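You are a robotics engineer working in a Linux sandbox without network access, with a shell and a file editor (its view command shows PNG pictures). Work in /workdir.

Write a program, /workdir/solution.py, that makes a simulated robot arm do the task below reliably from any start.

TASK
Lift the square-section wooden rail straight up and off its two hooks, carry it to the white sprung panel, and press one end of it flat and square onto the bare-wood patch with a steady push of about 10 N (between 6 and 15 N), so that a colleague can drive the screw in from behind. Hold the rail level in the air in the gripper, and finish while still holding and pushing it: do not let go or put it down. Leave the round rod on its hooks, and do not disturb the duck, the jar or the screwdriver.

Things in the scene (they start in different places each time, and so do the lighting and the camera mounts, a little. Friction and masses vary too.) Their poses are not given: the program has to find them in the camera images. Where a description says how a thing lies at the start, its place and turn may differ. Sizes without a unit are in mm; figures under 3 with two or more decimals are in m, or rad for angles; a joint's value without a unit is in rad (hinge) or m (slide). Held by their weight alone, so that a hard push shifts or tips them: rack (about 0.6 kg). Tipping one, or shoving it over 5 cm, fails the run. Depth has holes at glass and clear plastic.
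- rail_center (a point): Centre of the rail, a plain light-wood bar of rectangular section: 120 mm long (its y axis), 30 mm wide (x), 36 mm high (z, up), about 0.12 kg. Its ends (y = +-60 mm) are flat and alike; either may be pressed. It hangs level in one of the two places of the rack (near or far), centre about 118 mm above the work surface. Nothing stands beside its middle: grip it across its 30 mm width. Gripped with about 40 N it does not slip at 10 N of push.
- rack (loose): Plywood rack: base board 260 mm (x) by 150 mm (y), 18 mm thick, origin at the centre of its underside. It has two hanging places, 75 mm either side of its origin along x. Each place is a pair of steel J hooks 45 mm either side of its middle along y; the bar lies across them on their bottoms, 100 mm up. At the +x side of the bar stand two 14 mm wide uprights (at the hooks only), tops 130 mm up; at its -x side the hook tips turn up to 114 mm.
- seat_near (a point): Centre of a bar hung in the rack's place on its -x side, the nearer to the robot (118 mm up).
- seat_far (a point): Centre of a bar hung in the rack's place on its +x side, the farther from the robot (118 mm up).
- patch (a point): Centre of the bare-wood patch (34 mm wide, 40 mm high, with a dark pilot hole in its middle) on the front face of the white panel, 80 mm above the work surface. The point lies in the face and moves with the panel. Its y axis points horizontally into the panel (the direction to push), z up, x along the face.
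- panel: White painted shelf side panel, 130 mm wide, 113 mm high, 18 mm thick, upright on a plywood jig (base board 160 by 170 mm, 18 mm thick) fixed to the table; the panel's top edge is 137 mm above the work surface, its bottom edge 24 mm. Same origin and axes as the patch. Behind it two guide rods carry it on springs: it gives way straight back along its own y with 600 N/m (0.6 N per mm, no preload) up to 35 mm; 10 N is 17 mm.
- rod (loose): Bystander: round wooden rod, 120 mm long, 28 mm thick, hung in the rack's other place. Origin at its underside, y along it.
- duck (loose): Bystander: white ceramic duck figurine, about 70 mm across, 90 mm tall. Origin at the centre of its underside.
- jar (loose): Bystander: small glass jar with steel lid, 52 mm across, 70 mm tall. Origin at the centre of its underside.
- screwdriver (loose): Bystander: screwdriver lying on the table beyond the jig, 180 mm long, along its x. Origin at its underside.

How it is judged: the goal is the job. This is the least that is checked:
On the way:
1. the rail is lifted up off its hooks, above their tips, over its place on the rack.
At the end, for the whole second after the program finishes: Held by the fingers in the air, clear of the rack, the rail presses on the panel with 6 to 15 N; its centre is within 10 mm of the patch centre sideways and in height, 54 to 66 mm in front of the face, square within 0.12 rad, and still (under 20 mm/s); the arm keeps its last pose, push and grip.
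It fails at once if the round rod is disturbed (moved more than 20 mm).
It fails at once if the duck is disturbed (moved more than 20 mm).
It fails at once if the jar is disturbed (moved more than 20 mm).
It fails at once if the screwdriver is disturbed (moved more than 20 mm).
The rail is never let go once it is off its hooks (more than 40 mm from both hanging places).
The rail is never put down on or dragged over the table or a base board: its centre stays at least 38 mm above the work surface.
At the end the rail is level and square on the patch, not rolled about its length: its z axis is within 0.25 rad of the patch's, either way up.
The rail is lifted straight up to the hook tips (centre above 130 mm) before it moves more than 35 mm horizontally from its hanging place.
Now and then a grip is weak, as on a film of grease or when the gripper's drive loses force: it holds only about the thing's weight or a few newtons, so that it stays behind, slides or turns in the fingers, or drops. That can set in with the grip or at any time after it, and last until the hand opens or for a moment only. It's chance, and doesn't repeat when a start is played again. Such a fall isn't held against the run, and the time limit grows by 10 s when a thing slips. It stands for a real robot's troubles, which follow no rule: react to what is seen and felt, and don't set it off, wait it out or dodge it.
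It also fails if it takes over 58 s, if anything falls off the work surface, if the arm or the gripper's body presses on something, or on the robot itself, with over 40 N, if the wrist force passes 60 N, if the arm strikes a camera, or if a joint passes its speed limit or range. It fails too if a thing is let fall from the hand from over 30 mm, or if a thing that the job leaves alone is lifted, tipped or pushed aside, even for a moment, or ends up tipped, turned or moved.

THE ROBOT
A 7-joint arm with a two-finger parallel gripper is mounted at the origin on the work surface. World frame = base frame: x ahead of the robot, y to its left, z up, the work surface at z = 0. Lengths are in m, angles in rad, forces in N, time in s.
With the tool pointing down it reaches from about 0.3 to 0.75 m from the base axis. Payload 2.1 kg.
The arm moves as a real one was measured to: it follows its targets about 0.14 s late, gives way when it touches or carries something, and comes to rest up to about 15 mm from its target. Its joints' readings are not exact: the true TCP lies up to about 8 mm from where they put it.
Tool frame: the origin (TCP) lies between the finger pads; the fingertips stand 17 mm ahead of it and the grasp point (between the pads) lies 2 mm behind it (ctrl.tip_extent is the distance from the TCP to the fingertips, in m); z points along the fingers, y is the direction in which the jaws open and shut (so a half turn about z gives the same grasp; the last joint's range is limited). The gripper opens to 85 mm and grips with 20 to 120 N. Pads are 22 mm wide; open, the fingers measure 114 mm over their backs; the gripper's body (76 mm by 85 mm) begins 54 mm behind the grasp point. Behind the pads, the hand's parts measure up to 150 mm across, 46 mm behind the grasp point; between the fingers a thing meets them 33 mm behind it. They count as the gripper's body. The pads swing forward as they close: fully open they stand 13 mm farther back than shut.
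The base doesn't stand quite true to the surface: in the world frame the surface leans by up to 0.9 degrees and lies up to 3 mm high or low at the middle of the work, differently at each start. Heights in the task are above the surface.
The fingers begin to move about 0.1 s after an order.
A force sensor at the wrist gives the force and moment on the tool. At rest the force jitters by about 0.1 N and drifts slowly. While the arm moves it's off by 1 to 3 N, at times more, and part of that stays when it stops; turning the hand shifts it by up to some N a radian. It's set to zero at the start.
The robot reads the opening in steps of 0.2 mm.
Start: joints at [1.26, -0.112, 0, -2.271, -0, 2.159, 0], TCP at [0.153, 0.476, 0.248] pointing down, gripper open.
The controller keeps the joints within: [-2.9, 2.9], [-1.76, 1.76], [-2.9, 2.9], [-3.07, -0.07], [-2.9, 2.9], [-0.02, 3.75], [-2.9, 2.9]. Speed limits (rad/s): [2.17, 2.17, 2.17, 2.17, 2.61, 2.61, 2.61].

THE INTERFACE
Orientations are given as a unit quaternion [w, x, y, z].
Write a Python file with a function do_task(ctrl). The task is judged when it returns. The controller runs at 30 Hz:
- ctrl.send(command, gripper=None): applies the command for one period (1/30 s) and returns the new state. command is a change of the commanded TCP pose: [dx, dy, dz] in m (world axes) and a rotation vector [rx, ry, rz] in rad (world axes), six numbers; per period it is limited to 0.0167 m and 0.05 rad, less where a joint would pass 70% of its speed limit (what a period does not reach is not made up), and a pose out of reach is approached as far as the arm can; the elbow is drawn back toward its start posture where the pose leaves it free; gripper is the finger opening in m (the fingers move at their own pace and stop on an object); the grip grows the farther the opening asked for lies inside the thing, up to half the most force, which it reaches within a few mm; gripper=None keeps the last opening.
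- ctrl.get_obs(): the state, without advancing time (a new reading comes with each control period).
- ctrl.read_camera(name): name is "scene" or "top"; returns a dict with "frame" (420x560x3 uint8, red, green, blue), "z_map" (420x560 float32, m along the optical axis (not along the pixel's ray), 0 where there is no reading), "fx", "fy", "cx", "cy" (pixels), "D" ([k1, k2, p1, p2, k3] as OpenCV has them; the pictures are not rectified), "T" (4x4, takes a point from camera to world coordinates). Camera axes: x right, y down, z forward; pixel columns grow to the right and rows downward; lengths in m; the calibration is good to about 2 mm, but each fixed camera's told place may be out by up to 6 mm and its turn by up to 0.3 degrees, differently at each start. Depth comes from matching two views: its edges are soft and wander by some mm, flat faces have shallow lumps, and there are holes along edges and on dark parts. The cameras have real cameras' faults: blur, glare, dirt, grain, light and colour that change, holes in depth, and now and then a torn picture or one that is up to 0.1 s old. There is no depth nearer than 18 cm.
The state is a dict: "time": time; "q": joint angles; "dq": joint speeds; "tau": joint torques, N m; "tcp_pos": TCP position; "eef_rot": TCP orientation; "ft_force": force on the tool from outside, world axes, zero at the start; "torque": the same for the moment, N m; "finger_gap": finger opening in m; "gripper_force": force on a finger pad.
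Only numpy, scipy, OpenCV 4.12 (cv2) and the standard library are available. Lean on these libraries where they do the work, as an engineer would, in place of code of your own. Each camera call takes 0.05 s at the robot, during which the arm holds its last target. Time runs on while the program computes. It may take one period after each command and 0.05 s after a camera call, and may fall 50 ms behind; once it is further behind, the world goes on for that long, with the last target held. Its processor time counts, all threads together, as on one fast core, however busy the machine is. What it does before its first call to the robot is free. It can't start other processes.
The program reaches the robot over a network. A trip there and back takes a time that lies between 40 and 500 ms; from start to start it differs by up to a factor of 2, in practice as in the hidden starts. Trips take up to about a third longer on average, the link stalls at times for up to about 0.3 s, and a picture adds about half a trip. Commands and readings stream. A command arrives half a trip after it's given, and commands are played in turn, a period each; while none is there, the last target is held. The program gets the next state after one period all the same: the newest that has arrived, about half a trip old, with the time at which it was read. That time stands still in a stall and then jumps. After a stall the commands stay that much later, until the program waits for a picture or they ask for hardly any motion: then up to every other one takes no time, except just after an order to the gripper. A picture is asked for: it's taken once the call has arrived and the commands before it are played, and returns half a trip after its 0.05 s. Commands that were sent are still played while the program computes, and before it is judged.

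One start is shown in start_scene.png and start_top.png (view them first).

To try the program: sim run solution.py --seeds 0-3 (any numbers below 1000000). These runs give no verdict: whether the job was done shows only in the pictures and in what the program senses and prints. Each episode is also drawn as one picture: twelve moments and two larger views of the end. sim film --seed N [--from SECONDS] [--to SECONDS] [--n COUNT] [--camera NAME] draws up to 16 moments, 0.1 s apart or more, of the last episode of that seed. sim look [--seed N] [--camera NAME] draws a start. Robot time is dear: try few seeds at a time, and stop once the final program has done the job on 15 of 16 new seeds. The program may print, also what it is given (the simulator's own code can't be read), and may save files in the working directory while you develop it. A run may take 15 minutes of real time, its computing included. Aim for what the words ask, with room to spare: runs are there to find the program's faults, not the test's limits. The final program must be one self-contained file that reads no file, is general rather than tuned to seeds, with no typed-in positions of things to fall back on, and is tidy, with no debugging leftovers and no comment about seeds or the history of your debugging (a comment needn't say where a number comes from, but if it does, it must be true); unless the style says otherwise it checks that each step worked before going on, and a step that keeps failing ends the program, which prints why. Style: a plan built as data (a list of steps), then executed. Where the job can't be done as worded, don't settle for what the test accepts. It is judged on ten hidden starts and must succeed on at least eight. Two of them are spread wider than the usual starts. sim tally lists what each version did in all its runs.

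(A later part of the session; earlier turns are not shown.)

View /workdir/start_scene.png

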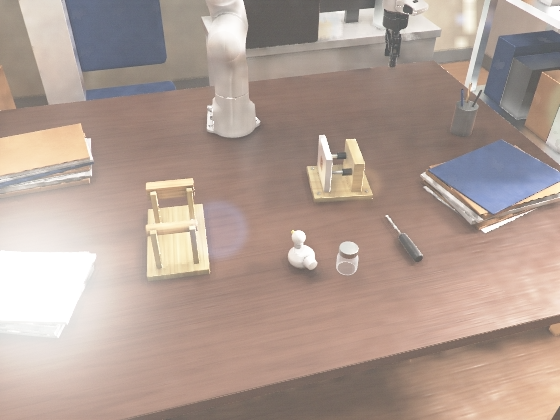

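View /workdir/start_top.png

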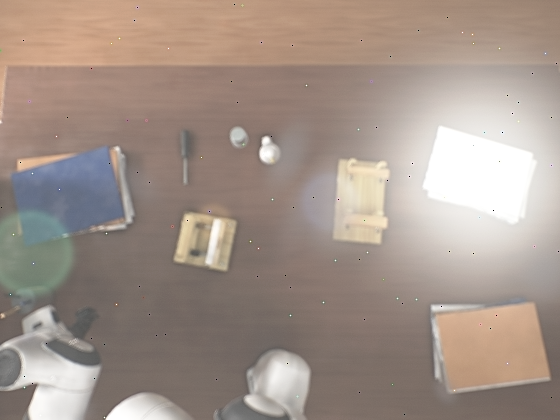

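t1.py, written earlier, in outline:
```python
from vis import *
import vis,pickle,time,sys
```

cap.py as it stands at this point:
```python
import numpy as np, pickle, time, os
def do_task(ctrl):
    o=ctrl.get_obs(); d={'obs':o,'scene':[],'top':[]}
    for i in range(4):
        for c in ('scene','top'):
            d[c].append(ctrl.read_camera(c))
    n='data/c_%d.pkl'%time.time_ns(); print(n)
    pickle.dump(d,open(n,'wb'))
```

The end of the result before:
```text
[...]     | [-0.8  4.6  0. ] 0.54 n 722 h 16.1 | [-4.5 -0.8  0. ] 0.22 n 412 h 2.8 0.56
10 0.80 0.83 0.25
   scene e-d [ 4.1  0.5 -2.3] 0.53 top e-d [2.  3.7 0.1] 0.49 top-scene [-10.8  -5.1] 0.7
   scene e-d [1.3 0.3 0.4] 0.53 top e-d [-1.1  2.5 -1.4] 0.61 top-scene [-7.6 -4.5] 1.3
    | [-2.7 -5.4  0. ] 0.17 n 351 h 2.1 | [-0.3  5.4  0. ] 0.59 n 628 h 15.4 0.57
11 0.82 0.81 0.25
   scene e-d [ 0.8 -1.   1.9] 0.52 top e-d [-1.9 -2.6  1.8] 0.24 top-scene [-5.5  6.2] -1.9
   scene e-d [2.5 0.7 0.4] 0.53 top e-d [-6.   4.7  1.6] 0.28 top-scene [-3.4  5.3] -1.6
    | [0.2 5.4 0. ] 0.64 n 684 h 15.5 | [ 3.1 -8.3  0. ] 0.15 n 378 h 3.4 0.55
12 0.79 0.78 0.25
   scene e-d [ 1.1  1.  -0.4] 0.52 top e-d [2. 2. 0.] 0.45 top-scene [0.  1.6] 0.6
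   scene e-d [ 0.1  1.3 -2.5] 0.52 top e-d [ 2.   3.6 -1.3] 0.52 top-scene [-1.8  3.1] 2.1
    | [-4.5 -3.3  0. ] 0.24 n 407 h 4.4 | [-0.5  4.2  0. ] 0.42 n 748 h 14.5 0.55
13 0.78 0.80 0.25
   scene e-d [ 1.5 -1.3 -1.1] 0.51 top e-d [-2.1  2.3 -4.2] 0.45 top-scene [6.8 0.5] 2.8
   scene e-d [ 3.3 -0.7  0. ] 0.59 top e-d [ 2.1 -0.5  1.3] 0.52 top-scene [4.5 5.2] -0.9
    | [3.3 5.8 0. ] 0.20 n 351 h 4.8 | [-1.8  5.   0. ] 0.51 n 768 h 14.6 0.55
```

```bash
cd /workdir; cat > exp.py <<'E'

import pickle,time
RATE=30
class Arm:
    def __init__(self, ctrl):
        self.ctrl=ctrl; self.state=ctrl.get_obs(); self.command=self.pose; self.log=[]; self.tag=''
    @property
    def pose(self): return Pose(np.array(self.state["tcp_pos"]), Rotation.from_quat(np.roll(self.state["eef_rot"], -1)))
    def tick(self, target=None, opening=None):
        target = target or self.command
        change=np.r_[target.pos-self.command.pos,(target.rot*self.command.rot.inv()).as_rotvec()]
        self.state=self.ctrl.send(change,opening); self.command=target
        self.log.append((self.tag,target.pos,target.rot.as_quat(),self.state))
    def wait(self,t,opening=None):
        for _ in range(round(t*RATE)): self.tick(opening=opening)
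    def glide(self,goal,speed=.3):
        a=self.command; rv=(goal.rot*a.rot.inv()).as_rotvec()
        n=int(RATE*max(np.linalg.norm(goal.pos-a.pos)/speed,np.linalg.norm(rv)/.9,.3))
        for s in (1-np.cos(np.linspace(0,np.pi,n+1)[1:]))/2: self.tick(Pose(a.pos+s*(goal.pos-a.pos),turn(rv,s)*a.rot))
    def settle(self,goal,n=3):
        for i in range(n+1):
            self.wait(.7); p=self.pose; e=goal.pos-p.pos; r=goal.rot*p.rot.inv()
            print(self.tag,round(self.state['time'],2),(e*1e3).round(1),r.as_rotvec().round(3),self.state['ft_force'].round(2),self.state['torque'].round(3))
            if i<n:self.glide(Pose(self.command.pos+e,r*self.command.rot))
    def rel(self,goal,speed):
        p=self.pose; self.glide(Pose(self.command.pos+goal.pos-p.pos,goal.rot*p.rot.inv()*self.command.rot),speed)
def do_task(ctrl):
    A=Arm(ctrl);D={}
    def look(n): D[n]={c:[ctrl.read_camera(c) for _ in range(3)] for c in CAMERAS};A.tick();D[n]['obs']=A.state;return D[n]
    d=look('start')
    V=[View(d[c]) for c in CAMERAS];S=level_views(V);H=height_map(V,S);T=[(S,[TABLE])]
    a,r=match_heights(H,S,[RACK_BOARD]+RACK_BARS+RACK_POSTS,np.radians(np.arange(-90,90,6)));b,j=match_heights(H,S,JIG,np.radians(np.arange(-180,180,6)))
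    R=[]
    for p,B,oc in((j,JIG,[]),(r,[RACK_BOARD]+RACK_POSTS,RACK_BARS)):
        ds,dt=[fit_depth(v,p,B+oc,T) for v in V]
        es,sc=fit_edges(V[:1],ds,B,[.012,.012,0,0,0,.06],[(ds,oc)]);R.append(es)
    sh=(dt.pos-es.pos)/2
    rail=max([fit_edges(V[:1],es.shifted(x*SEAT_X,0,SEAT_Z),[RAIL],[.003,.01,0,0,0,0],[(es,RACK_POSTS)],7) for x in(-1,1)],key=lambda k:k[1])[0]
    G=Rotation.from_matrix([[0,-1,0],[-1,0,0],[0,0,-1]])
    def go(tag,p,sp,n=2):
        A.tag=tag;g=Pose(p.pos+sh,p.rot*G);A.rel(g,sp);A.settle(g,n);return g
    go('hover',rail.shifted(z=.06),.3,3);look('hover')
    go('down',rail.shifted(z=.002),.1);look('down')
    A.tag='close'
    for g in np.arange(.06,.015,-.0007):A.tick(opening=g)
    A.wait(.6);print(A.state)
    go('lift',rail.shifted(z=.07),.08,0);look('lift')
    pre=R[0].shifted(0,-.085,.082)
    go('carry',pre.shifted(z=.1),.25,0)
    g=go('pre',pre,.1,3);look('pre')
    A.tag='push';n=pre.rot.apply(Y);f0=A.state['ft_force']
    for i in range(150):
        A.tick(Pose(A.command.pos+n*.0005,A.command.rot))
        if (f0-A.state['ft_force'])@n>8.5:break
    A.wait(1.5);A.settle(g,0);look('end')
    D['log']=A.log;D['n']=n;f='data/c_%d.pkl'%time.time_ns();print(f);pickle.dump(D,open(f,'wb'))
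E
cat vis.py exp.py > try1.py; sim run try1.py --seeds 0-2 | tee o.txt;  awk '/^seed/{s=$2;sub(":","",s)} /data\/c_/{print "mv",$1,"data/e" s ".pkl"}' o.txt | sh; ls pics
```

```text
seed 0: ran (47.16 s, 0.41 s of it while the program computed)
  peaks (forces smoothed over 0.04 s; joint_speed as a share of its limit): {'wrist_N': 1.95, 'joint_speed': 0.74}
  printed:
    hover 5.24 [ 118.4 -238.8  -40.3] [0.008 0.008 0.668] [-0.73 -0.91 -0.17] [ 0.125  0.002 -0.006]
    hover 6.82 [ 153.5 -315.9  -52.3] [0.133 0.044 0.418] [-0.41 -0.91 -0.01] [ 0.363  0.02  -0.01 ]
    hover 8.68 [ 179.8 -308.   -69.8] [ 0.15  -0.011  0.385] [-0.48 -0.94 -0.01] [ 0.375 -0.086 -0.013]
    hover 10.57 [ 186.3 -305.5  -90.3] [ 0.156 -0.029  0.365] [-0.58 -0.99  0.07] [ 0.378 -0.112 -0.01 ]
    down 15.91 [ 190.1 -316.1 -101.8] [ 0.166 -0.084  0.356] [-0.62 -1.04  0.26] [ 0.37  -0.211 -0.014]
    down 17.87 [ 173.8 -318.1  -65.8] [ 0.151 -0.008  0.398] [-0.64 -1.31  0.07] [ 0.369 -0.068 -0.018]
    down 19.77 [ 166.4 -320.5  -46.4] [0.152 0.02  0.406] [-0.62 -0.86  0.16] [ 0.393 -0.031 -0.014]
    {'time': 23.3, 'q': array([ 1.82316337, -1.75804697, -1.26718434, -2.39880936, -1.54344441,
            1.10225876, -2.89514228]), 'dq': array([-2.57707236e-04, -5.94966643e-05,  1.12472570e-04, -2.01170703e-04,
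            5.57235529e-05, -7.52677721e-04, -4.87915076e-04]), 'tau': array([-1.27676992e+00,  2.15352022e+01,  2.48522303e+01, -9.17172994e-01,
           -6.92033751e-01,  2.58261769e+00, -2.08510140e-02]), 'tcp_pos': array([0.44234174, 0.02786553, 0.16305246]), 'eef_rot': array([-0.03052333, -0.38598217,  0.91981148, -0.0635053 ]), 'ft_force': array([-0.47613518, -0.69481222,  0.18613867]), 'torque': array([ 0.39770092, -0.03081318, -0.01415403]), 'gripper_force': 0.0, 'finger_gap': 0.01519}
    lift 28.42 [ 166.6 -312.2  -42.3] [0.139 0.059 0.408] [-0.76 -0.81  0.12] [ 0.38   0.048 -0.013]
    carry 32.45 [ 5.   0.5 -1.2] [-0.024 -0.002 -0.018] [-0.45  0.16  0.02] [-0.051 -0.047 -0.003]
    pre 34.14 [-0.5  4.4 -5.8] [ 0.024  0.002 -0.002] [-0.31 -0.09  0.23] [ 0.039 -0.027  0.006]
    pre 35.14 [-2.2  0.1 -1.5] [-0.     0.002  0.001] [-0.23  0.14  0.1 ] [-0.005 -0.032 -0.004]
    pre 36.15 [-0.7 -0.5 -0.9] [0.001 0.001 0.   ] [-0.45 -0.04  0.26] [-0.006 -0.033 -0.005]
    pre 37.15 [-0.1 -0.2  0.1] [ 0.  0. -0.] [-0.43  0.06  0.27] [ 0.007 -0.029 -0.   ]
    push 45.08 [-18.6  62.8   9.7] [-0.018 -0.003  0.016] [-0.4   0.03  0.13] [-0.035 -0.04   0.004]
    data/c_1799218084890447043.pkl
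seed 1: ran (32.33 s, 0.41 s of it while the program computed)
  peaks (forces smoothed over 0.04 s; joint_speed as a share of its limit): {'wrist_N': 8.73, 'joint_speed': 0.72}
  printed:
    hover 4.36 [ 1.4 -0.9  5.2] [ 0.001  0.007 -0.016] [-0.52  0.43  0.2 ] [ 0.135  0.06  -0.015]
    hover 5.36 [-2.2 -1.4  2.1] [-0.012  0.002  0.005] [-0.64  0.48  0.13] [ 0.103  0.042 -0.005]
    hover 6.36 [-2.3  0.6  2.8] [-0.    -0.003  0.   ] [-0.78  0.53 -0.01] [ 0.138  0.04  -0.012]
    hover 7.36 [-2.8  0.4 -1.1] [-0.001  0.001 -0.   ] [-0.7   0.35  0.17] [ 0.127  0.051 -0.003]
    down 9.43 [ 7.  -1.4 -4.1] [-0.003 -0.017  0.001] [-0.63  0.5   0.06] [ 0.127  0.01  -0.015]
    down 10.43 [ 1.9 -0.5 -5.4] [-0.     0.002  0.   ] [-0.74  0.42 -0.  ] [ 0.136  0.051 -0.01 ]
    down 11.43 [ 1.9 -0.4  1.2] [ 0. -0.  0.] [-0.37  0.53  0.01] [ 0.128  0.048 -0.012]
    {'time': 14.9667, 'q': array([-0.18834113,  0.37917223, -0.03426754, -1.98011249,  0.01642809,
            2.34552646,  0.72722418]), 'dq': array([-0.00341845, -0.00175302,  0.00275993,  0.00063856, -0.00100531,
            0.00041684,  0.00141798]), 'tau': array([ -0.35391229, -40.23006364,   1.26018569,  22.11621668,
            -0.554394  ,   3.03404213,   0.33497676]), 'tcp_pos': array([ 0.59243433, -0.13325979,  0.11734624]), 'eef_rot': array([ 0.00218452,  0.88719213, -0.46135065, -0.00639767]), 'ft_force': array([-1.44355717,  0.21721121,  0.34360459]), 'torque': array([ 0.02800701,  0.30069598, -0.06917323]), 'gripper_force': 8.116233497858047, 'finger_gap': 0.029915}
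    lift 16.5 [-7.  -0.1  8.6] [ 0.002  0.012 -0.003] [-0.7   0.26 -1.62] [ 0.139  0.079 -0.015]
    carry 18.96 [-2.7  6.9 -1.6] [-0.003 -0.036 -0.031] [-0.28  0.59 -1.69] [ 0.181 -0.079 -0.009]
    pre 20.66 [ 4.8  1.3 -2. ] [-0.006  0.003  0.007] [-0.45  0.58 -1.61] [ 0.156 -0.002 -0.003]
    pre 21.66 [ 4.6  0.7 -2.1] [-0.001  0.004  0.001] [-0.39  0.71 -1.57] [ 0.169  0.008 -0.011]
    pre 22.66 [-0.3  0.  -0.8] [-0.     0.006  0.001] [-0.49  0.74 -1.4 ] [ 0.173  0.005 -0.019]
    pre 23.66 [-0.8  0.1  0. ] [0.001 0.005 0.001] [-0.5   0.65 -1.35] [ 0.176  0.009 -0.024]
    push 30.2 [-10.5 -32.4   0.4] [ 0.014 -0.005  0.007] [-3.12 -7.53  0.1 ] [-1.799  0.635 -0.069]
    data/c_1799218074462375445.pkl
seed 2: stopped at 26.09 s: the force at the wrist passed 60 N (26.09 s, 0.39 s of it while the program computed)
  peaks (forces smoothed over 0.04 s; joint_speed as a share of its limit): {'wrist_N': 61.25, 'joint_speed': 0.71}
  printed:
    hover 5.22 [ 1.1 -2.9  5.2] [-0.008  0.009 -0.012] [-0.37 -0.07 -0.12] [0.132 0.036 0.01 ]
    hover 6.22 [-1.1  0.3  1.1] [-0.001 -0.     0.   ] [-0.27  0.1   0.16] [0.144 0.019 0.003]
    hover 7.22 [-1.6  0.5  2.1] [-0.001 -0.003  0.   ] [-0.37  0.04  0.03] [0.143 0.013 0.004]
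    hover 8.22 [-1.8  0.5  1. ] [-0.001 -0.002  0.   ] [-0.38 -0.   -0.05] [0.147 0.009 0.002]
    down 10.28 [ 4.1 -1.1 -3.5] [-0.003 -0.013  0.001] [-0.26  0.05 -0.02] [0.138 0.002 0.006]
    down 11.28 [ 0.3 -0.1 -4.6] [-0.     0.001  0.   ] [-0.34 -0.04  0.02] [ 0.149  0.021 -0.001]
    down 12.28 [ 0.2 -0.1 -0.9] [0. 0. 0.] [-0.11 -0.08  0.15] [0.142 0.019 0.01 ]
    {'time': 15.9, 'q': array([-0.28002059,  0.60353743, -0.0232598 , -1.6106499 ,  0.03366322,
            2.21449671,  1.46915444]), 'dq': array([-1.26460671e-03, -7.35441809e-04,  1.87441431e-03, -5.30549192e-05,
           -8.66321611e-04,  1.34992460e-04,  5.74918327e-04]), 'tau': array([ -1.33378247, -47.51920196,   0.64511689,  22.31206799,
            -0.62802243,   3.03153619,   0.30941191]), 'tcp_pos': array([ 0.66214135, -0.20162312,  0.11872377]), 'eef_rot': array([ 0.00588081, -0.62608095,  0.77972779,  0.00355375]), 'ft_force': array([-2.77289904,  0.85459514,  4.45052125]), 'torque': array([ 0.34640395,  0.76173276, -0.05842422]), 'gripper_force': 58.78195345401764, 'finger_gap': 0.02914}
    lift 17.43 [-3.5  0.4  6.3] [0.003 0.015 0.001] [-0.34 -0.05 -1.03] [ 0.155  0.04  -0.   ]
    carry 21.82 [-40.7 275.3  25.7] [-0.044 -0.044 -0.951] [ 0.23 -0.3  -0.78] [ 0.031 -0.266 -0.002]
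    pre 25.38 [101.7 383.8  15.5] [-0.153  0.156 -0.495] [ 0.08 -0.08 -0.95] [-0.381  0.108  0.   ]
seed 0 drawn, picture: /workdir/pics/film_17_0.png
seed 1 drawn, picture: /workdir/pics/film_17_1.png
seed 2 drawn, picture: /workdir/pics/film_17_2.png
3 run
film_17_0.png
film_17_1.png
film_17_2.png
```

```bash
cd /workdir; cat > t3.py <<'E'
from t1 import *
np.set_printoptions(suppress=True,linewidth=200)
D=pickle.load(open('data/e1.pkl','rb'))
for i,(tag,p,q,s) in enumerate(D['log']):
    if i%4==0 and i>70: print(tag,round(s['time'],2),(p*1e3).round(1),(s['tcp_pos']*1e3).round(1),s['ft_force'].round(1),round(s['finger_gap']*1e3,1),round(s['gripper_force'],1))
ims=[]
for c in CAMERAS:
    ims.append(np.hstack([draw(View(D[k][c]),[],D[k]['obs']['tcp_pos'],4,48) for k in('hover','down','lift','pre','end')]))
    r=[]
    for k in('hover','down','lift','pre','end'):
        v=View(D[k][c]);z=v.pose.to_local(D[k]['obs']['tcp_pos'])[2];h=cv2.applyColorMap(np.uint8(np.clip((v.depth-z+.1)/.3,0,1)*255),cv2.COLORMAP_TURBO);h[v.depth==0]=0;v.frames=[h];r.append(draw(v,[],D[k]['obs']['tcp_pos'],4,48))
    ims.append(np.hstack(r))
cv2.imwrite('d.png',np.vstack(ims))
E
python3 t3.py
```

View /workdir/d.png

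View /workdir/pics/film_17_1.png

```text
hover 3.57 [ 593.5 -130.   176.9] [ 568.6 -112.6  178.6] [-1.2 -0.6 -1.6] 85.4 0.0
hover 3.69 [ 595.2 -132.4  176.6] [ 580.5 -128.3  175.4] [-0.8 -0.7 -0.9] 85.4 0.0
hover 3.83 [ 595.2 -132.4  176.6] [ 588.4 -136.2  173.2] [-0.3 -0.  -0.4] 85.4 0.0
hover 3.96 [ 595.2 -132.4  176.6] [ 591.3 -135.9  172.5] [-0.7  0.4 -0.6] 85.4 0.0
hover 4.09 [ 595.2 -132.4  176.6] [ 592.6 -133.6  172.4] [-0.6  0.6 -0.2] 85.4 0.0
hover 4.22 [ 595.2 -132.4  176.6] [ 593.4 -132.2  171.9] [-0.5  0.3 -0.3] 85.4 0.0
hover 4.36 [ 595.2 -132.4  176.6] [ 593.8 -131.5  171.4] [-0.5  0.4  0.2] 85.4 0.0
hover 4.49 [ 595.8 -132.8  178.8] [ 594.3 -131.   170.9] [-0.7  0.5  0. ] 85.4 0.0
hover 4.62 [ 596.6 -133.2  181.7] [ 594.9 -130.5  171. ] [-0.4  0.3 -0.1] 85.4 0.0
hover 4.76 [ 596.6 -133.3  181.8] [ 595.7 -130.5  173. ] [-0.5  0.2  0. ] 85.4 0.0
hover 4.89 [ 596.6 -133.3  181.8] [ 596.9 -130.8  175.1] [-0.4  0.4  0.2] 85.4 0.0
hover 5.03 [ 596.6 -133.3  181.8] [ 597.5 -131.   175.5] [-0.6  0.2  0.1] 85.4 0.0
hover 5.16 [ 596.6 -133.3  181.8] [ 597.4 -131.   175. ] [-0.6  0.2  0.1] 85.4 0.0
hover 5.29 [ 596.6 -133.3  181.8] [ 597.4 -131.   174.6] [-0.8  0.5  0.1] 85.4 0.0
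hover 5.42 [ 596.4 -133.4  182.1] [ 597.5 -131.   174.4] [-0.6  0.4  0. ] 85.4 0.0
hover 5.56 [ 594.9 -134.3  183.4] [ 597.6 -131.1  174.3] [-0.3  0.5  0.2] 85.4 0.0
hover 5.69 [ 594.4 -134.7  183.9] [ 597.5 -132.1  174.2] [-0.8  0.4 -0.1] 85.4 0.0
hover 5.83 [ 594.4 -134.7  183.9] [ 597.4 -132.9  174. ] [-0.7  0.3  0.1] 85.4 0.0
hover 5.96 [ 594.4 -134.7  183.9] [ 597.4 -132.9  173.9] [-0.7  0.5  0. ] 85.4 0.0
hover 6.09 [ 594.4 -134.7  183.9] [ 597.5 -132.9  173.8] [-0.7  0.5  0.1] 85.4 0.0
hover 6.22 [ 594.4 -134.7  183.9] [ 597.6 -133.   173.7] [-0.7  0.6  0.1] 85.4 0.0
hover 6.36 [ 594.4 -134.7  183.9] [ 597.6 -133.   173.8] [-0.8  0.5 -0. ] 85.4 0.0
hover 6.49 [ 593.4 -134.4  185.1] [ 597.6 -133.   173.8] [-0.8  0.4 -0.1] 85.4 0.0
hover 6.62 [ 592.1 -134.1  186.7] [ 597.6 -133.   174.1] [-0.6  0.6 -0.1] 85.4 0.0
hover 6.76 [ 592.1 -134.   186.8] [ 597.9 -133.   175.5] [-0.6  0.4  0.2] 85.4 0.0
hover 6.89 [ 592.1 -134.   186.8] [ 598.1 -132.9  177.2] [-0.6  0.3 -0. ] 85.4 0.0
hover 7.03 [ 592.1 -134.   186.8] [ 598.1 -132.9  178. ] [-0.5  0.5  0.1] 85.4 0.0
hover 7.16 [ 592.1 -134.   186.8] [ 598.1 -132.9  177.9] [-0.5  0.5 -0.1] 85.4 0.0
hover 7.29 [ 592.1 -134.   186.8] [ 598.  -132.8  177.8] [-0.5  0.3 -0. ] 85.4 0.0
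down 8.19 [ 592.  -134.   186.3] [ 597.9 -132.8  177.6] [-0.6  0.5  0.1] 85.4 0.0
down 8.32 [ 591.4 -133.9  175.1] [ 597.9 -132.7  177.5] [-0.6  0.4  0.1] 85.4 0.0
down 8.46 [ 590.2 -133.7  154.6] [ 596.3 -132.1  175.7] [-0.2  0.4  0.5] 85.4 0.0
down 8.59 [ 589.  -133.5  135.5] [ 592.2 -131.2  165.7] [-1.   1.   0.7] 85.4 0.0
down 8.72 [ 588.6 -133.4  127.8] [ 589.1 -130.9  146.9] [-0.7  0.2 -0.3] 85.4 0.0
down 8.86 [ 588.6 -133.4  127.8] [ 587.2 -130.7  129.5] [-0.9 -0.3 -0.6] 85.4 0.0
down 8.99 [ 588.6 -133.4  127.8] [ 587.1 -130.6  122.9] [-0.6  0.4 -0.8] 85.4 0.0
down 9.12 [ 588.6 -133.4  127.8] [ 587.4 -130.7  122.7] [-0.6  0.5  0.4] 85.4 0.0
down 9.26 [ 588.6 -133.4  127.8] [ 587.5 -130.7  122.7] [-0.5  0.4  0.3] 85.4 0.0
down 9.39 [ 588.6 -133.4  127.8] [ 587.5 -130.8  122.7] [-0.6  0.4  0.1] 85.4 0.0
down 9.53 [ 590.3 -133.8  126.8] [ 587.5 -130.8  122.6] [-0.6  0.3  0.1] 85.4 0.0
down 9.67 [ 594.7 -134.7  124.2] [ 588.4 -130.9  122.9] [-0.4  0.3  0.1] 85.4 0.0
down 9.79 [ 595.6 -134.9  123.8] [ 590.9 -131.4  123.6] [-0.7  0.   0.6] 85.4 0.0
down 9.93 [ 595.6 -134.9  123.8] [ 592.3 -131.6  124. ] [-0.9  0.5 -0.1] 85.4 0.0
down 10.06 [ 595.6 -134.9  123.8] [ 592.5 -131.7  124.1] [-0.8  0.4 -0.1] 85.4 0.0
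down 10.19 [ 595.6 -134.9  123.8] [ 592.6 -131.7  124.1] [-0.7  0.5 -0.1] 85.4 0.0
down 10.32 [ 595.6 -134.9  123.8] [ 592.6 -131.7  124. ] [-0.8  0.4 -0. ] 85.4 0.0
down 10.46 [ 595.6 -134.9  123.6] [ 592.6 -131.7  124. ] [-0.8  0.4 -0.1] 85.4 0.0
down 10.59 [ 596.7 -135.2  120.6] [ 592.6 -131.7  124. ] [-0.8  0.4  0. ] 85.4 0.0
down 10.72 [ 597.4 -135.4  118.4] [ 592.7 -131.7  122.9] [-0.8  0.3  0. ] 85.4 0.0
down 10.86 [ 597.4 -135.4  118.4] [ 592.6 -131.8  120.2] [-0.7  0.7  0.3] 85.4 0.0
down 10.99 [ 597.4 -135.4  118.4] [ 592.5 -131.8  117.9] [-0.4  0.3 -0. ] 85.4 0.0
down 11.12 [ 597.4 -135.4  118.4] [ 592.5 -131.8  117.4] [-0.4  0.6  0. ] 85.4 0.0
down 11.26 [ 597.4 -135.4  118.4] [ 592.5 -131.8  117.4] [-0.5  0.5  0.1] 85.4 0.0
down 11.39 [ 597.4 -135.4  118.4] [ 592.5 -131.8  117.4] [-0.4  0.5  0. ] 85.4 0.0
close 12.27 [ 597.4 -135.4  118.4] [ 592.5 -131.8  117.4] [-0.5  0.4 -0.1] 85.4 0.0
close 12.4 [ 597.4 -135.4  118.4] [ 592.6 -131.8  117.4] [-0.5  0.3  0.1] 79.8 0.0
close 12.53 [ 597.4 -135.4  118.4] [ 592.6 -131.8  117.3] [-0.5  0.4  0. ] 61.5 0.0
close 12.67 [ 597.4 -135.4  118.4] [ 592.6 -131.8  117.3] [-0.5  0.4  0.2] 53.9 0.0
close 12.8 [ 597.4 -135.4  118.4] [ 592.6 -131.8  117.3] [-0.5  0.5  0.2] 51.1 0.0
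close 12.93 [ 597.4 -135.4  118.4] [ 592.5 -131.8  117.3] [-0.6  0.5  0.1] 48.4 0.0
close 13.07 [ 597.4 -135.4  118.4] [ 592.5 -131.8  117.3] [-0.5  0.4  0.2] 45.6 0.0
close 13.2 [ 597.4 -135.4  118.4] [ 592.5 -131.8  117.3] [-0.6  0.3  0.2] 42.8 0.0
close 13.33 [ 597.4 -135.4  118.4] [ 592.5 -132.1  117.3] [-0.7  0.6  0.2] 40.0 0.1
close 13.47 [ 597.4 -135.4  118.4] [ 592.5 -132.4  117.3] [-0.8  0.3  0.3] 37.2 0.1
close 13.6 [ 597.4 -135.4  118.4] [ 592.4 -132.6  117.3] [-0.9  0.3  0.2] 34.4 0.1
close 13.73 [ 597.4 -135.4  118.4] [ 592.4 -132.6  117.3] [-1.1  0.1  0.1] 31.8 0.1
close 13.87 [ 597.4 -135.4  118.4] [ 592.4 -133.1  117.4] [-2.4  1.2  5.6] 29.4 36.9
close 14.0 [ 597.4 -135.4  118.4] [ 592.5 -133.1  117.5] [-2.5  0.5  3. ] 29.1 58.9
close 14.13 [ 597.4 -135.4  118.4] [ 592.4 -133.3  117.4] [-1.5  0.3  0.6] 29.8 14.9
close 14.27 [ 597.4 -135.4  118.4] [ 592.4 -133.3  117.4] [-1.3  0.1 -0. ] 29.9 8.1
close 14.4 [ 597.4 -135.4  118.4] [ 592.4 -133.3  117.4] [-1.4  0.2  0.1] 29.9 8.1
close 14.53 [ 597.4 -135.4  118.4] [ 592.4 -133.3  117.4] [-1.5  0.2  0.2] 29.9 8.1
close 14.67 [ 597.4 -135.4  118.4] [ 592.4 -133.3  117.4] [-1.4  0.2  0.2] 29.9 8.1
close 14.8 [ 597.4 -135.4  118.4] [ 592.4 -133.3  117.4] [-1.5  0.3  0.3] 29.9 8.1
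close 14.93 [ 597.4 -135.4  118.4] [ 592.4 -133.3  117.3] [-1.5  0.3  0.4] 29.9 8.1
lift 15.07 [ 597.6 -135.4  120.8] [ 592.4 -133.3  117.3] [-1.5  0.3  0.5] 29.9 8.1
lift 15.21 [ 598.  -135.2  130.9] [ 592.5 -133.3  117.4] [-2.   0.2 -0.3] 29.9 8.1
lift 15.33 [ 598.6 -135.1  146.5] [ 593.3 -134.   118.4] [-2.7 -0.6 -1.3] 29.9 8.0
lift 15.47 [ 599.4 -134.9  163.7] [ 595.  -135.1  124.2] [-2.4 -0.9 -3.1] 29.1 63.5
lift 15.53 [ 600.  -134.7  178.2] [ 596.1 -135.3  130. ] [-2.5 -0.3 -3. ] 29.1 63.7
lift 15.73 [ 600.3 -134.6  186.5] [ 599.4 -135.2  154.3] [-0.9  1.  -2.4] 29.1 63.8
lift 15.87 [ 600.4 -134.6  187.6] [ 602.1 -133.4  168.5] [-0.9  0.  -1. ] 29.1 63.8
lift 16.0 [ 600.4 -134.6  187.6] [ 602.9 -132.3  176.7] [-0.4 -0.1 -0.8] 29.1 63.8
lift 16.14 [ 600.4 -134.6  187.6] [ 602.7 -132.3  178.1] [-0.8  0.2 -2. ] 29.1 63.8
lift 16.27 [ 600.4 -134.6  187.6] [ 602.5 -132.3  178. ] [-0.7  0.4 -1.8] 29.1 63.8
lift 16.4 [ 600.4 -134.6  187.6] [ 602.4 -132.3  178. ] [-0.6  0.2 -1.7] 29.1 63.8
lift 17.29 [ 600.4 -134.6  187.6] [ 602.4 -132.4  178. ] [-0.7  0.2 -1.7] 29.1 63.8
carry 17.43 [ 596.1 -124.4  187.8] [ 602.4 -132.3  178. ] [-0.8  0.  -1.8] 29.1 63.8
carry 17.56 [584.2 -95.8 188.4] [ 602.5 -129.   177.7] [-0.  -0.3 -1.9] 29.1 63.8
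carry 17.69 [566.7 -54.1 189.3] [ 599.5 -113.   176. ] [ 0.5 -0.6 -1.4] 29.1 63.8
carry 17.82 [547.   -6.9 190.3] [588.9 -77.4 175.1] [ 0.6 -0.6 -2.2] 29.1 63.8
carry 17.96 [528.7  37.  191.2] [572.1 -28.4 177.1] [ 0.5  1.1 -2.2] 29.1 63.8
carry 18.09 [515.1  69.4 191.9] [552.1  20.4 180.5] [ 1.2  0.6 -1.4] 29.1 63.8
carry 18.23 [508.8  84.5 192.2] [532.3  59.6 183.2] [-1.3  2.4 -0.5] 29.1 63.8
carry 18.36 [508.5  85.2 192.2] [518.3  81.9 184.5] [-1.2  2.5 -1.3] 29.1 63.8
carry 18.49 [508.5  85.2 192.2] [513.   85.7 184.8] [-1.3  1.2 -1.2] 29.1 63.8
carry 18.62 [508.5  85.2 192.2] [512.7  83.2 184.3] [-0.5  0.4 -1.9] 29.1 63.8
carry 18.76 [508.5  85.2 192.2] [513.   81.2 184.2] [-0.3  0.5 -1.4] 29.1 63.8
carry 18.89 [508.5  85.2 192.2] [513.1  80.6 184.2] [-0.4  0.6 -1.5] 29.1 63.8
pre 19.02 [508.5  85.2 191.1] [513.2  80.3 184.2] [-0.5  0.6 -1.5] 29.1 63.8
pre 19.16 [508.1  85.9 182.5] [513.3  80.  184. ] [-0.5  0.4 -1.4] 29.1 63.8
pre 19.29 [507.5  87.  166.8] [513.   79.7 181.3] [ 0.2  0.7 -1.5] 29.1 63.8
pre 19.43 [506.7  88.4 146.7] [511.   79.9 172.9] [ 0.2  0.4 -0.3] 29.1 63.8
pre 19.56 [505.9  89.9 125.7] [508.3  81.3 157.2] [-0.2  0.4 -1.5] 29.1 63.8
pre 19.69 [505.2  91.2 107.4] [506.2  83.4 136. ] [-1.2  0.2 -1. ] 29.1 63.8
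pre 19.82 [504.7  92.1  94.9] [504.7  85.  114.2] [ 0.7  0.2 -1.6] 29.1 63.8
pre 19.96 [504.5  92.4  90.5] [503.9  86.   96.6] [-0.6  1.  -2. ] 29.1 63.8
pre 20.09 [504.5  92.4  90.5] [503.9  86.7  86.6] [-0.8  1.  -2.6] 29.1 63.8
pre 20.23 [504.5  92.4  90.5] [504.   86.7  84.4] [-0.5  1.  -1.1] 29.1 63.8
pre 20.36 [504.5  92.4  90.5] [504.3  86.6  84.5] [-0.6  0.8 -1.5] 29.1 63.8
pre 20.49 [504.5  92.4  90.5] [504.4  86.5  84.5] [-0.4  0.8 -1.6] 29.1 63.8
pre 20.62 [504.5  92.4  90.5] [504.4  86.4  84.5] [-0.4  0.6 -1.7] 29.1 63.8
pre 20.76 [505.7  92.7  90. ] [504.4  86.4  84.5] [-0.5  0.7 -1.5] 29.1 63.8
pre 20.89 [508.7  93.6  88.8] [504.4  86.5  84.5] [-0.6  0.4 -1.7] 29.1 63.8
pre 21.02 [509.3  93.7  88.5] [504.4  86.8  84.5] [-0.4  0.7 -1.6] 29.1 63.8
pre 21.16 [509.3  93.7  88.5] [504.5  87.2  84.6] [-0.3  0.7 -1.7] 29.1 63.8
pre 21.29 [509.3  93.7  88.5] [504.5  87.4  84.7] [-0.3  0.7 -1.5] 29.1 63.8
pre 21.43 [509.3  93.7  88.5] [504.6  87.3  84.7] [-0.3  0.6 -1.5] 29.1 63.8
pre 21.56 [509.3  93.7  88.5] [504.6  87.1  84.7] [-0.4  0.6 -1.5] 29.1 63.8
pre 21.69 [509.4  93.7  88.5] [504.6  87.   84.7] [-0.4  0.8 -1.5] 29.1 63.8
pre 21.82 [512.   94.1  87.3] [504.7  87.   84.7] [-0.4  0.7 -1.4] 29.1 63.8
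pre 21.96 [513.9  94.4  86.4] [505.6  87.2  85.1] [-0.7  0.7 -1.7] 29.1 63.8
pre 22.09 [513.9  94.4  86.4] [507.6  87.6  85. ] [-0.2  0.9 -1.4] 29.1 63.8
pre 22.23 [513.9  94.4  86.4] [509.   87.7  84.1] [-0.1  0.6 -1.6] 29.1 63.8
pre 22.36 [513.9  94.4  86.4] [509.3  87.8  83.5] [-0.5  0.6 -1.4] 29.1 63.8
pre 22.49 [513.9  94.4  86.4] [509.4  87.7  83.3] [-0.5  0.7 -1.3] 29.1 63.8
pre 22.62 [513.9  94.4  86.4] [509.5  87.7  83.4] [-0.6  0.7 -1.4] 29.1 63.8
pre 22.76 [513.8  94.4  86.2] [509.5  87.7  83.4] [-0.5  0.7 -1.4] 29.1 63.8
pre 22.89 [513.6  94.4  85.7] [509.5  87.7  83.4] [-0.4  0.9 -1.4] 29.1 63.8
pre 23.02 [513.6  94.4  85.6] [509.6  87.7  83.2] [-0.6  0.8 -1.3] 29.1 63.8
pre 23.16 [513.6  94.4  85.6] [509.7  87.7  82.8] [-0.4  0.7 -1.4] 29.1 63.8
pre 23.29 [513.6  94.4  85.6] [509.9  87.6  82.5] [-0.4  0.8 -1.3] 29.1 63.8
pre 23.43 [513.6  94.4  85.6] [509.9  87.6  82.5] [-0.5  0.8 -1.3] 29.1 63.8
pre 23.56 [513.6  94.4  85.6] [510.   87.6  82.5] [-0.5  0.9 -1.4] 29.1 63.8
pre 24.43 [513.6  94.4  85.6] [510.   87.6  82.5] [-0.4  0.8 -1.4] 29.1 63.8
push 24.57 [514.1  96.3  85.6] [510.   87.6  82.5] [-0.6  0.7 -1.5] 29.1 63.8
push 24.7 [514.6  98.2  85.6] [510.3  88.4  82.6] [-0.5  1.  -1.5] 29.1 63.8
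push 24.83 [515.1 100.2  85.6] [510.8  90.1  82.7] [-0.5  0.8 -1.7] 29.1 63.8
push 24.97 [515.6 102.1  85.6] [511.4  92.2  82.7] [-0.3  0.5 -2. ] 29.1 63.8
push 25.1 [516.1 104.   85.6] [512.   94.2  82.6] [-0.   0.6 -1.4] 29.1 63.8
push 25.23 [516.6 106.   85.6] [512.6  96.   82.5] [-0.4  0.6 -1.3] 29.1 63.8
push 25.37 [517.1 107.9  85.6] [513.3  97.9  82.4] [-0.4  0.7 -1.5] 29.1 63.8
push 25.5 [517.6 109.9  85.6] [513.9  99.8  82.4] [-0.5  0.5 -1.9] 29.1 63.8
push 25.63 [518.1 111.8  85.6] [514.6 101.7  82.3] [-0.4  0.3 -1.6] 29.1 63.8
push 25.77 [518.6 113.7  85.6] [515.2 103.6  82.3] [-0.5  0.9 -1.8] 29.1 63.8
push 25.9 [519.1 115.7  85.6] [515.8 105.5  82.2] [-0.3  0.9 -1.7] 29.1 63.8
push 26.03 [519.6 117.6  85.6] [516.2 106.9  82.2] [-0.6 -0.4 -1.2] 29.1 63.8
push 26.17 [520.1 119.5  85.6] [516.4 107.7  82.2] [-0.9 -0.7 -1.4] 29.1 63.8
push 26.3 [520.7 121.5  85.6] [516.6 108.6  82.2] [-0.8 -1.3 -1.3] 29.1 63.8
push 26.43 [521.2 123.4  85.6] [516.8 109.5  82.3] [-1.1 -1.9 -1.3] 29.1 63.8
push 26.57 [521.7 125.3  85.6] [517.  110.4  82.3] [-1.2 -2.2 -1.2] 29.1 63.8
push 26.7 [522.2 127.3  85.6] [517.2 111.2  82.4] [-1.5 -2.7 -0.8] 29.1 63.9
push 26.83 [522.7 129.2  85.6] [517.4 112.1  82.4] [-1.8 -3.1 -0.5] 29.1 63.9
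push 26.98 [523.2 131.1  85.6] [517.6 113.   82.5] [-1.8 -3.6 -0.5] 29.1 63.9
push 27.1 [523.7 133.1  85.6] [517.8 113.8  82.5] [-2.  -4.2 -0.4] 29.1 63.9
push 27.23 [524.2 135.   85.6] [518.  114.6  82.6] [-2.  -4.6 -0.3] 29.1 64.0
push 27.37 [524.7 136.9  85.6] [518.2 115.4  82.6] [-2.3 -5.  -0.1] 29.1 64.0
push 27.5 [525.2 138.9  85.6] [518.4 116.2  82.6] [-2.5 -5.6  0.1] 29.1 64.0
push 27.63 [525.7 140.8  85.6] [518.7 117.1  82.7] [-2.5 -6.  -0. ] 29.1 64.1
push 27.77 [526.2 142.8  85.6] [518.9 117.9  82.7] [-2.9 -6.3  0.2] 29.1 64.1
push 27.9 [526.7 144.7  85.6] [519.1 118.8  82.7] [-2.9 -6.8  0.2] 29.1 64.1
push 28.03 [527.1 146.1  85.6] [519.3 119.6  82.7] [-2.9 -7.2  0.5] 29.1 64.1
push 28.17 [527.1 146.1  85.6] [519.5 120.4  82.7] [-3.2 -7.4  0.6] 29.1 64.1
push 28.3 [527.1 146.1  85.6] [519.5 120.5  82.7] [-2.9 -7.6  0.2] 29.1 64.1
push 28.43 [527.1 146.1  85.6] [519.6 120.2  82.4] [-3.  -7.8 -0. ] 29.1 64.1
push 28.57 [527.1 146.1  85.6] [519.6 120.2  82.2] [-2.9 -7.8 -0. ] 29.1 64.1
push 28.7 [527.1 146.1  85.6] [519.7 120.2  82.2] [-3.  -7.8  0.1] 29.1 64.1
push 28.83 [527.1 146.1  85.6] [519.7 120.2  82.2] [-3.  -7.6  0.1] 29.1 64.1
push 28.97 [527.1 146.1  85.6] [519.7 120.2  82.1] [-3.  -7.7  0.2] 29.1 64.1
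push 29.1 [527.1 146.1  85.6] [519.7 120.2  82.1] [-3.1 -7.6  0.1] 29.1 64.1
push 29.23 [527.1 146.1  85.6] [519.7 120.1  82.1] [-3.  -7.7  0.1] 29.1 64.1
push 29.37 [527.1 146.1  85.6] [519.7 120.1  82.1] [-3.  -7.4  0.1] 29.1 64.1
push 29.5 [527.1 146.1  85.6] [519.7 120.1  82.1] [-3.  -7.5  0.2] 29.1 64.1
push 29.63 [527.1 146.1  85.6] [519.7 120.1  82.1] [-2.9 -7.6  0.2] 29.1 64.1
push 29.77 [527.1 146.1  85.6] [519.7 120.1  82.1] [-3.1 -7.5  0.2] 29.1 64.1
push 29.9 [527.1 146.1  85.6] [519.7 120.1  82.1] [-3.  -7.5  0.1] 29.1 64.1
push 30.03 [527.1 146.1  85.6] [519.7 120.1  82.1] [-3.1 -7.5  0.1] 29.1 64.1
push 30.17 [527.1 146.1  85.6] [519.7 120.1  82.1] [-3.  -7.5  0.2] 29.1 64.1
```

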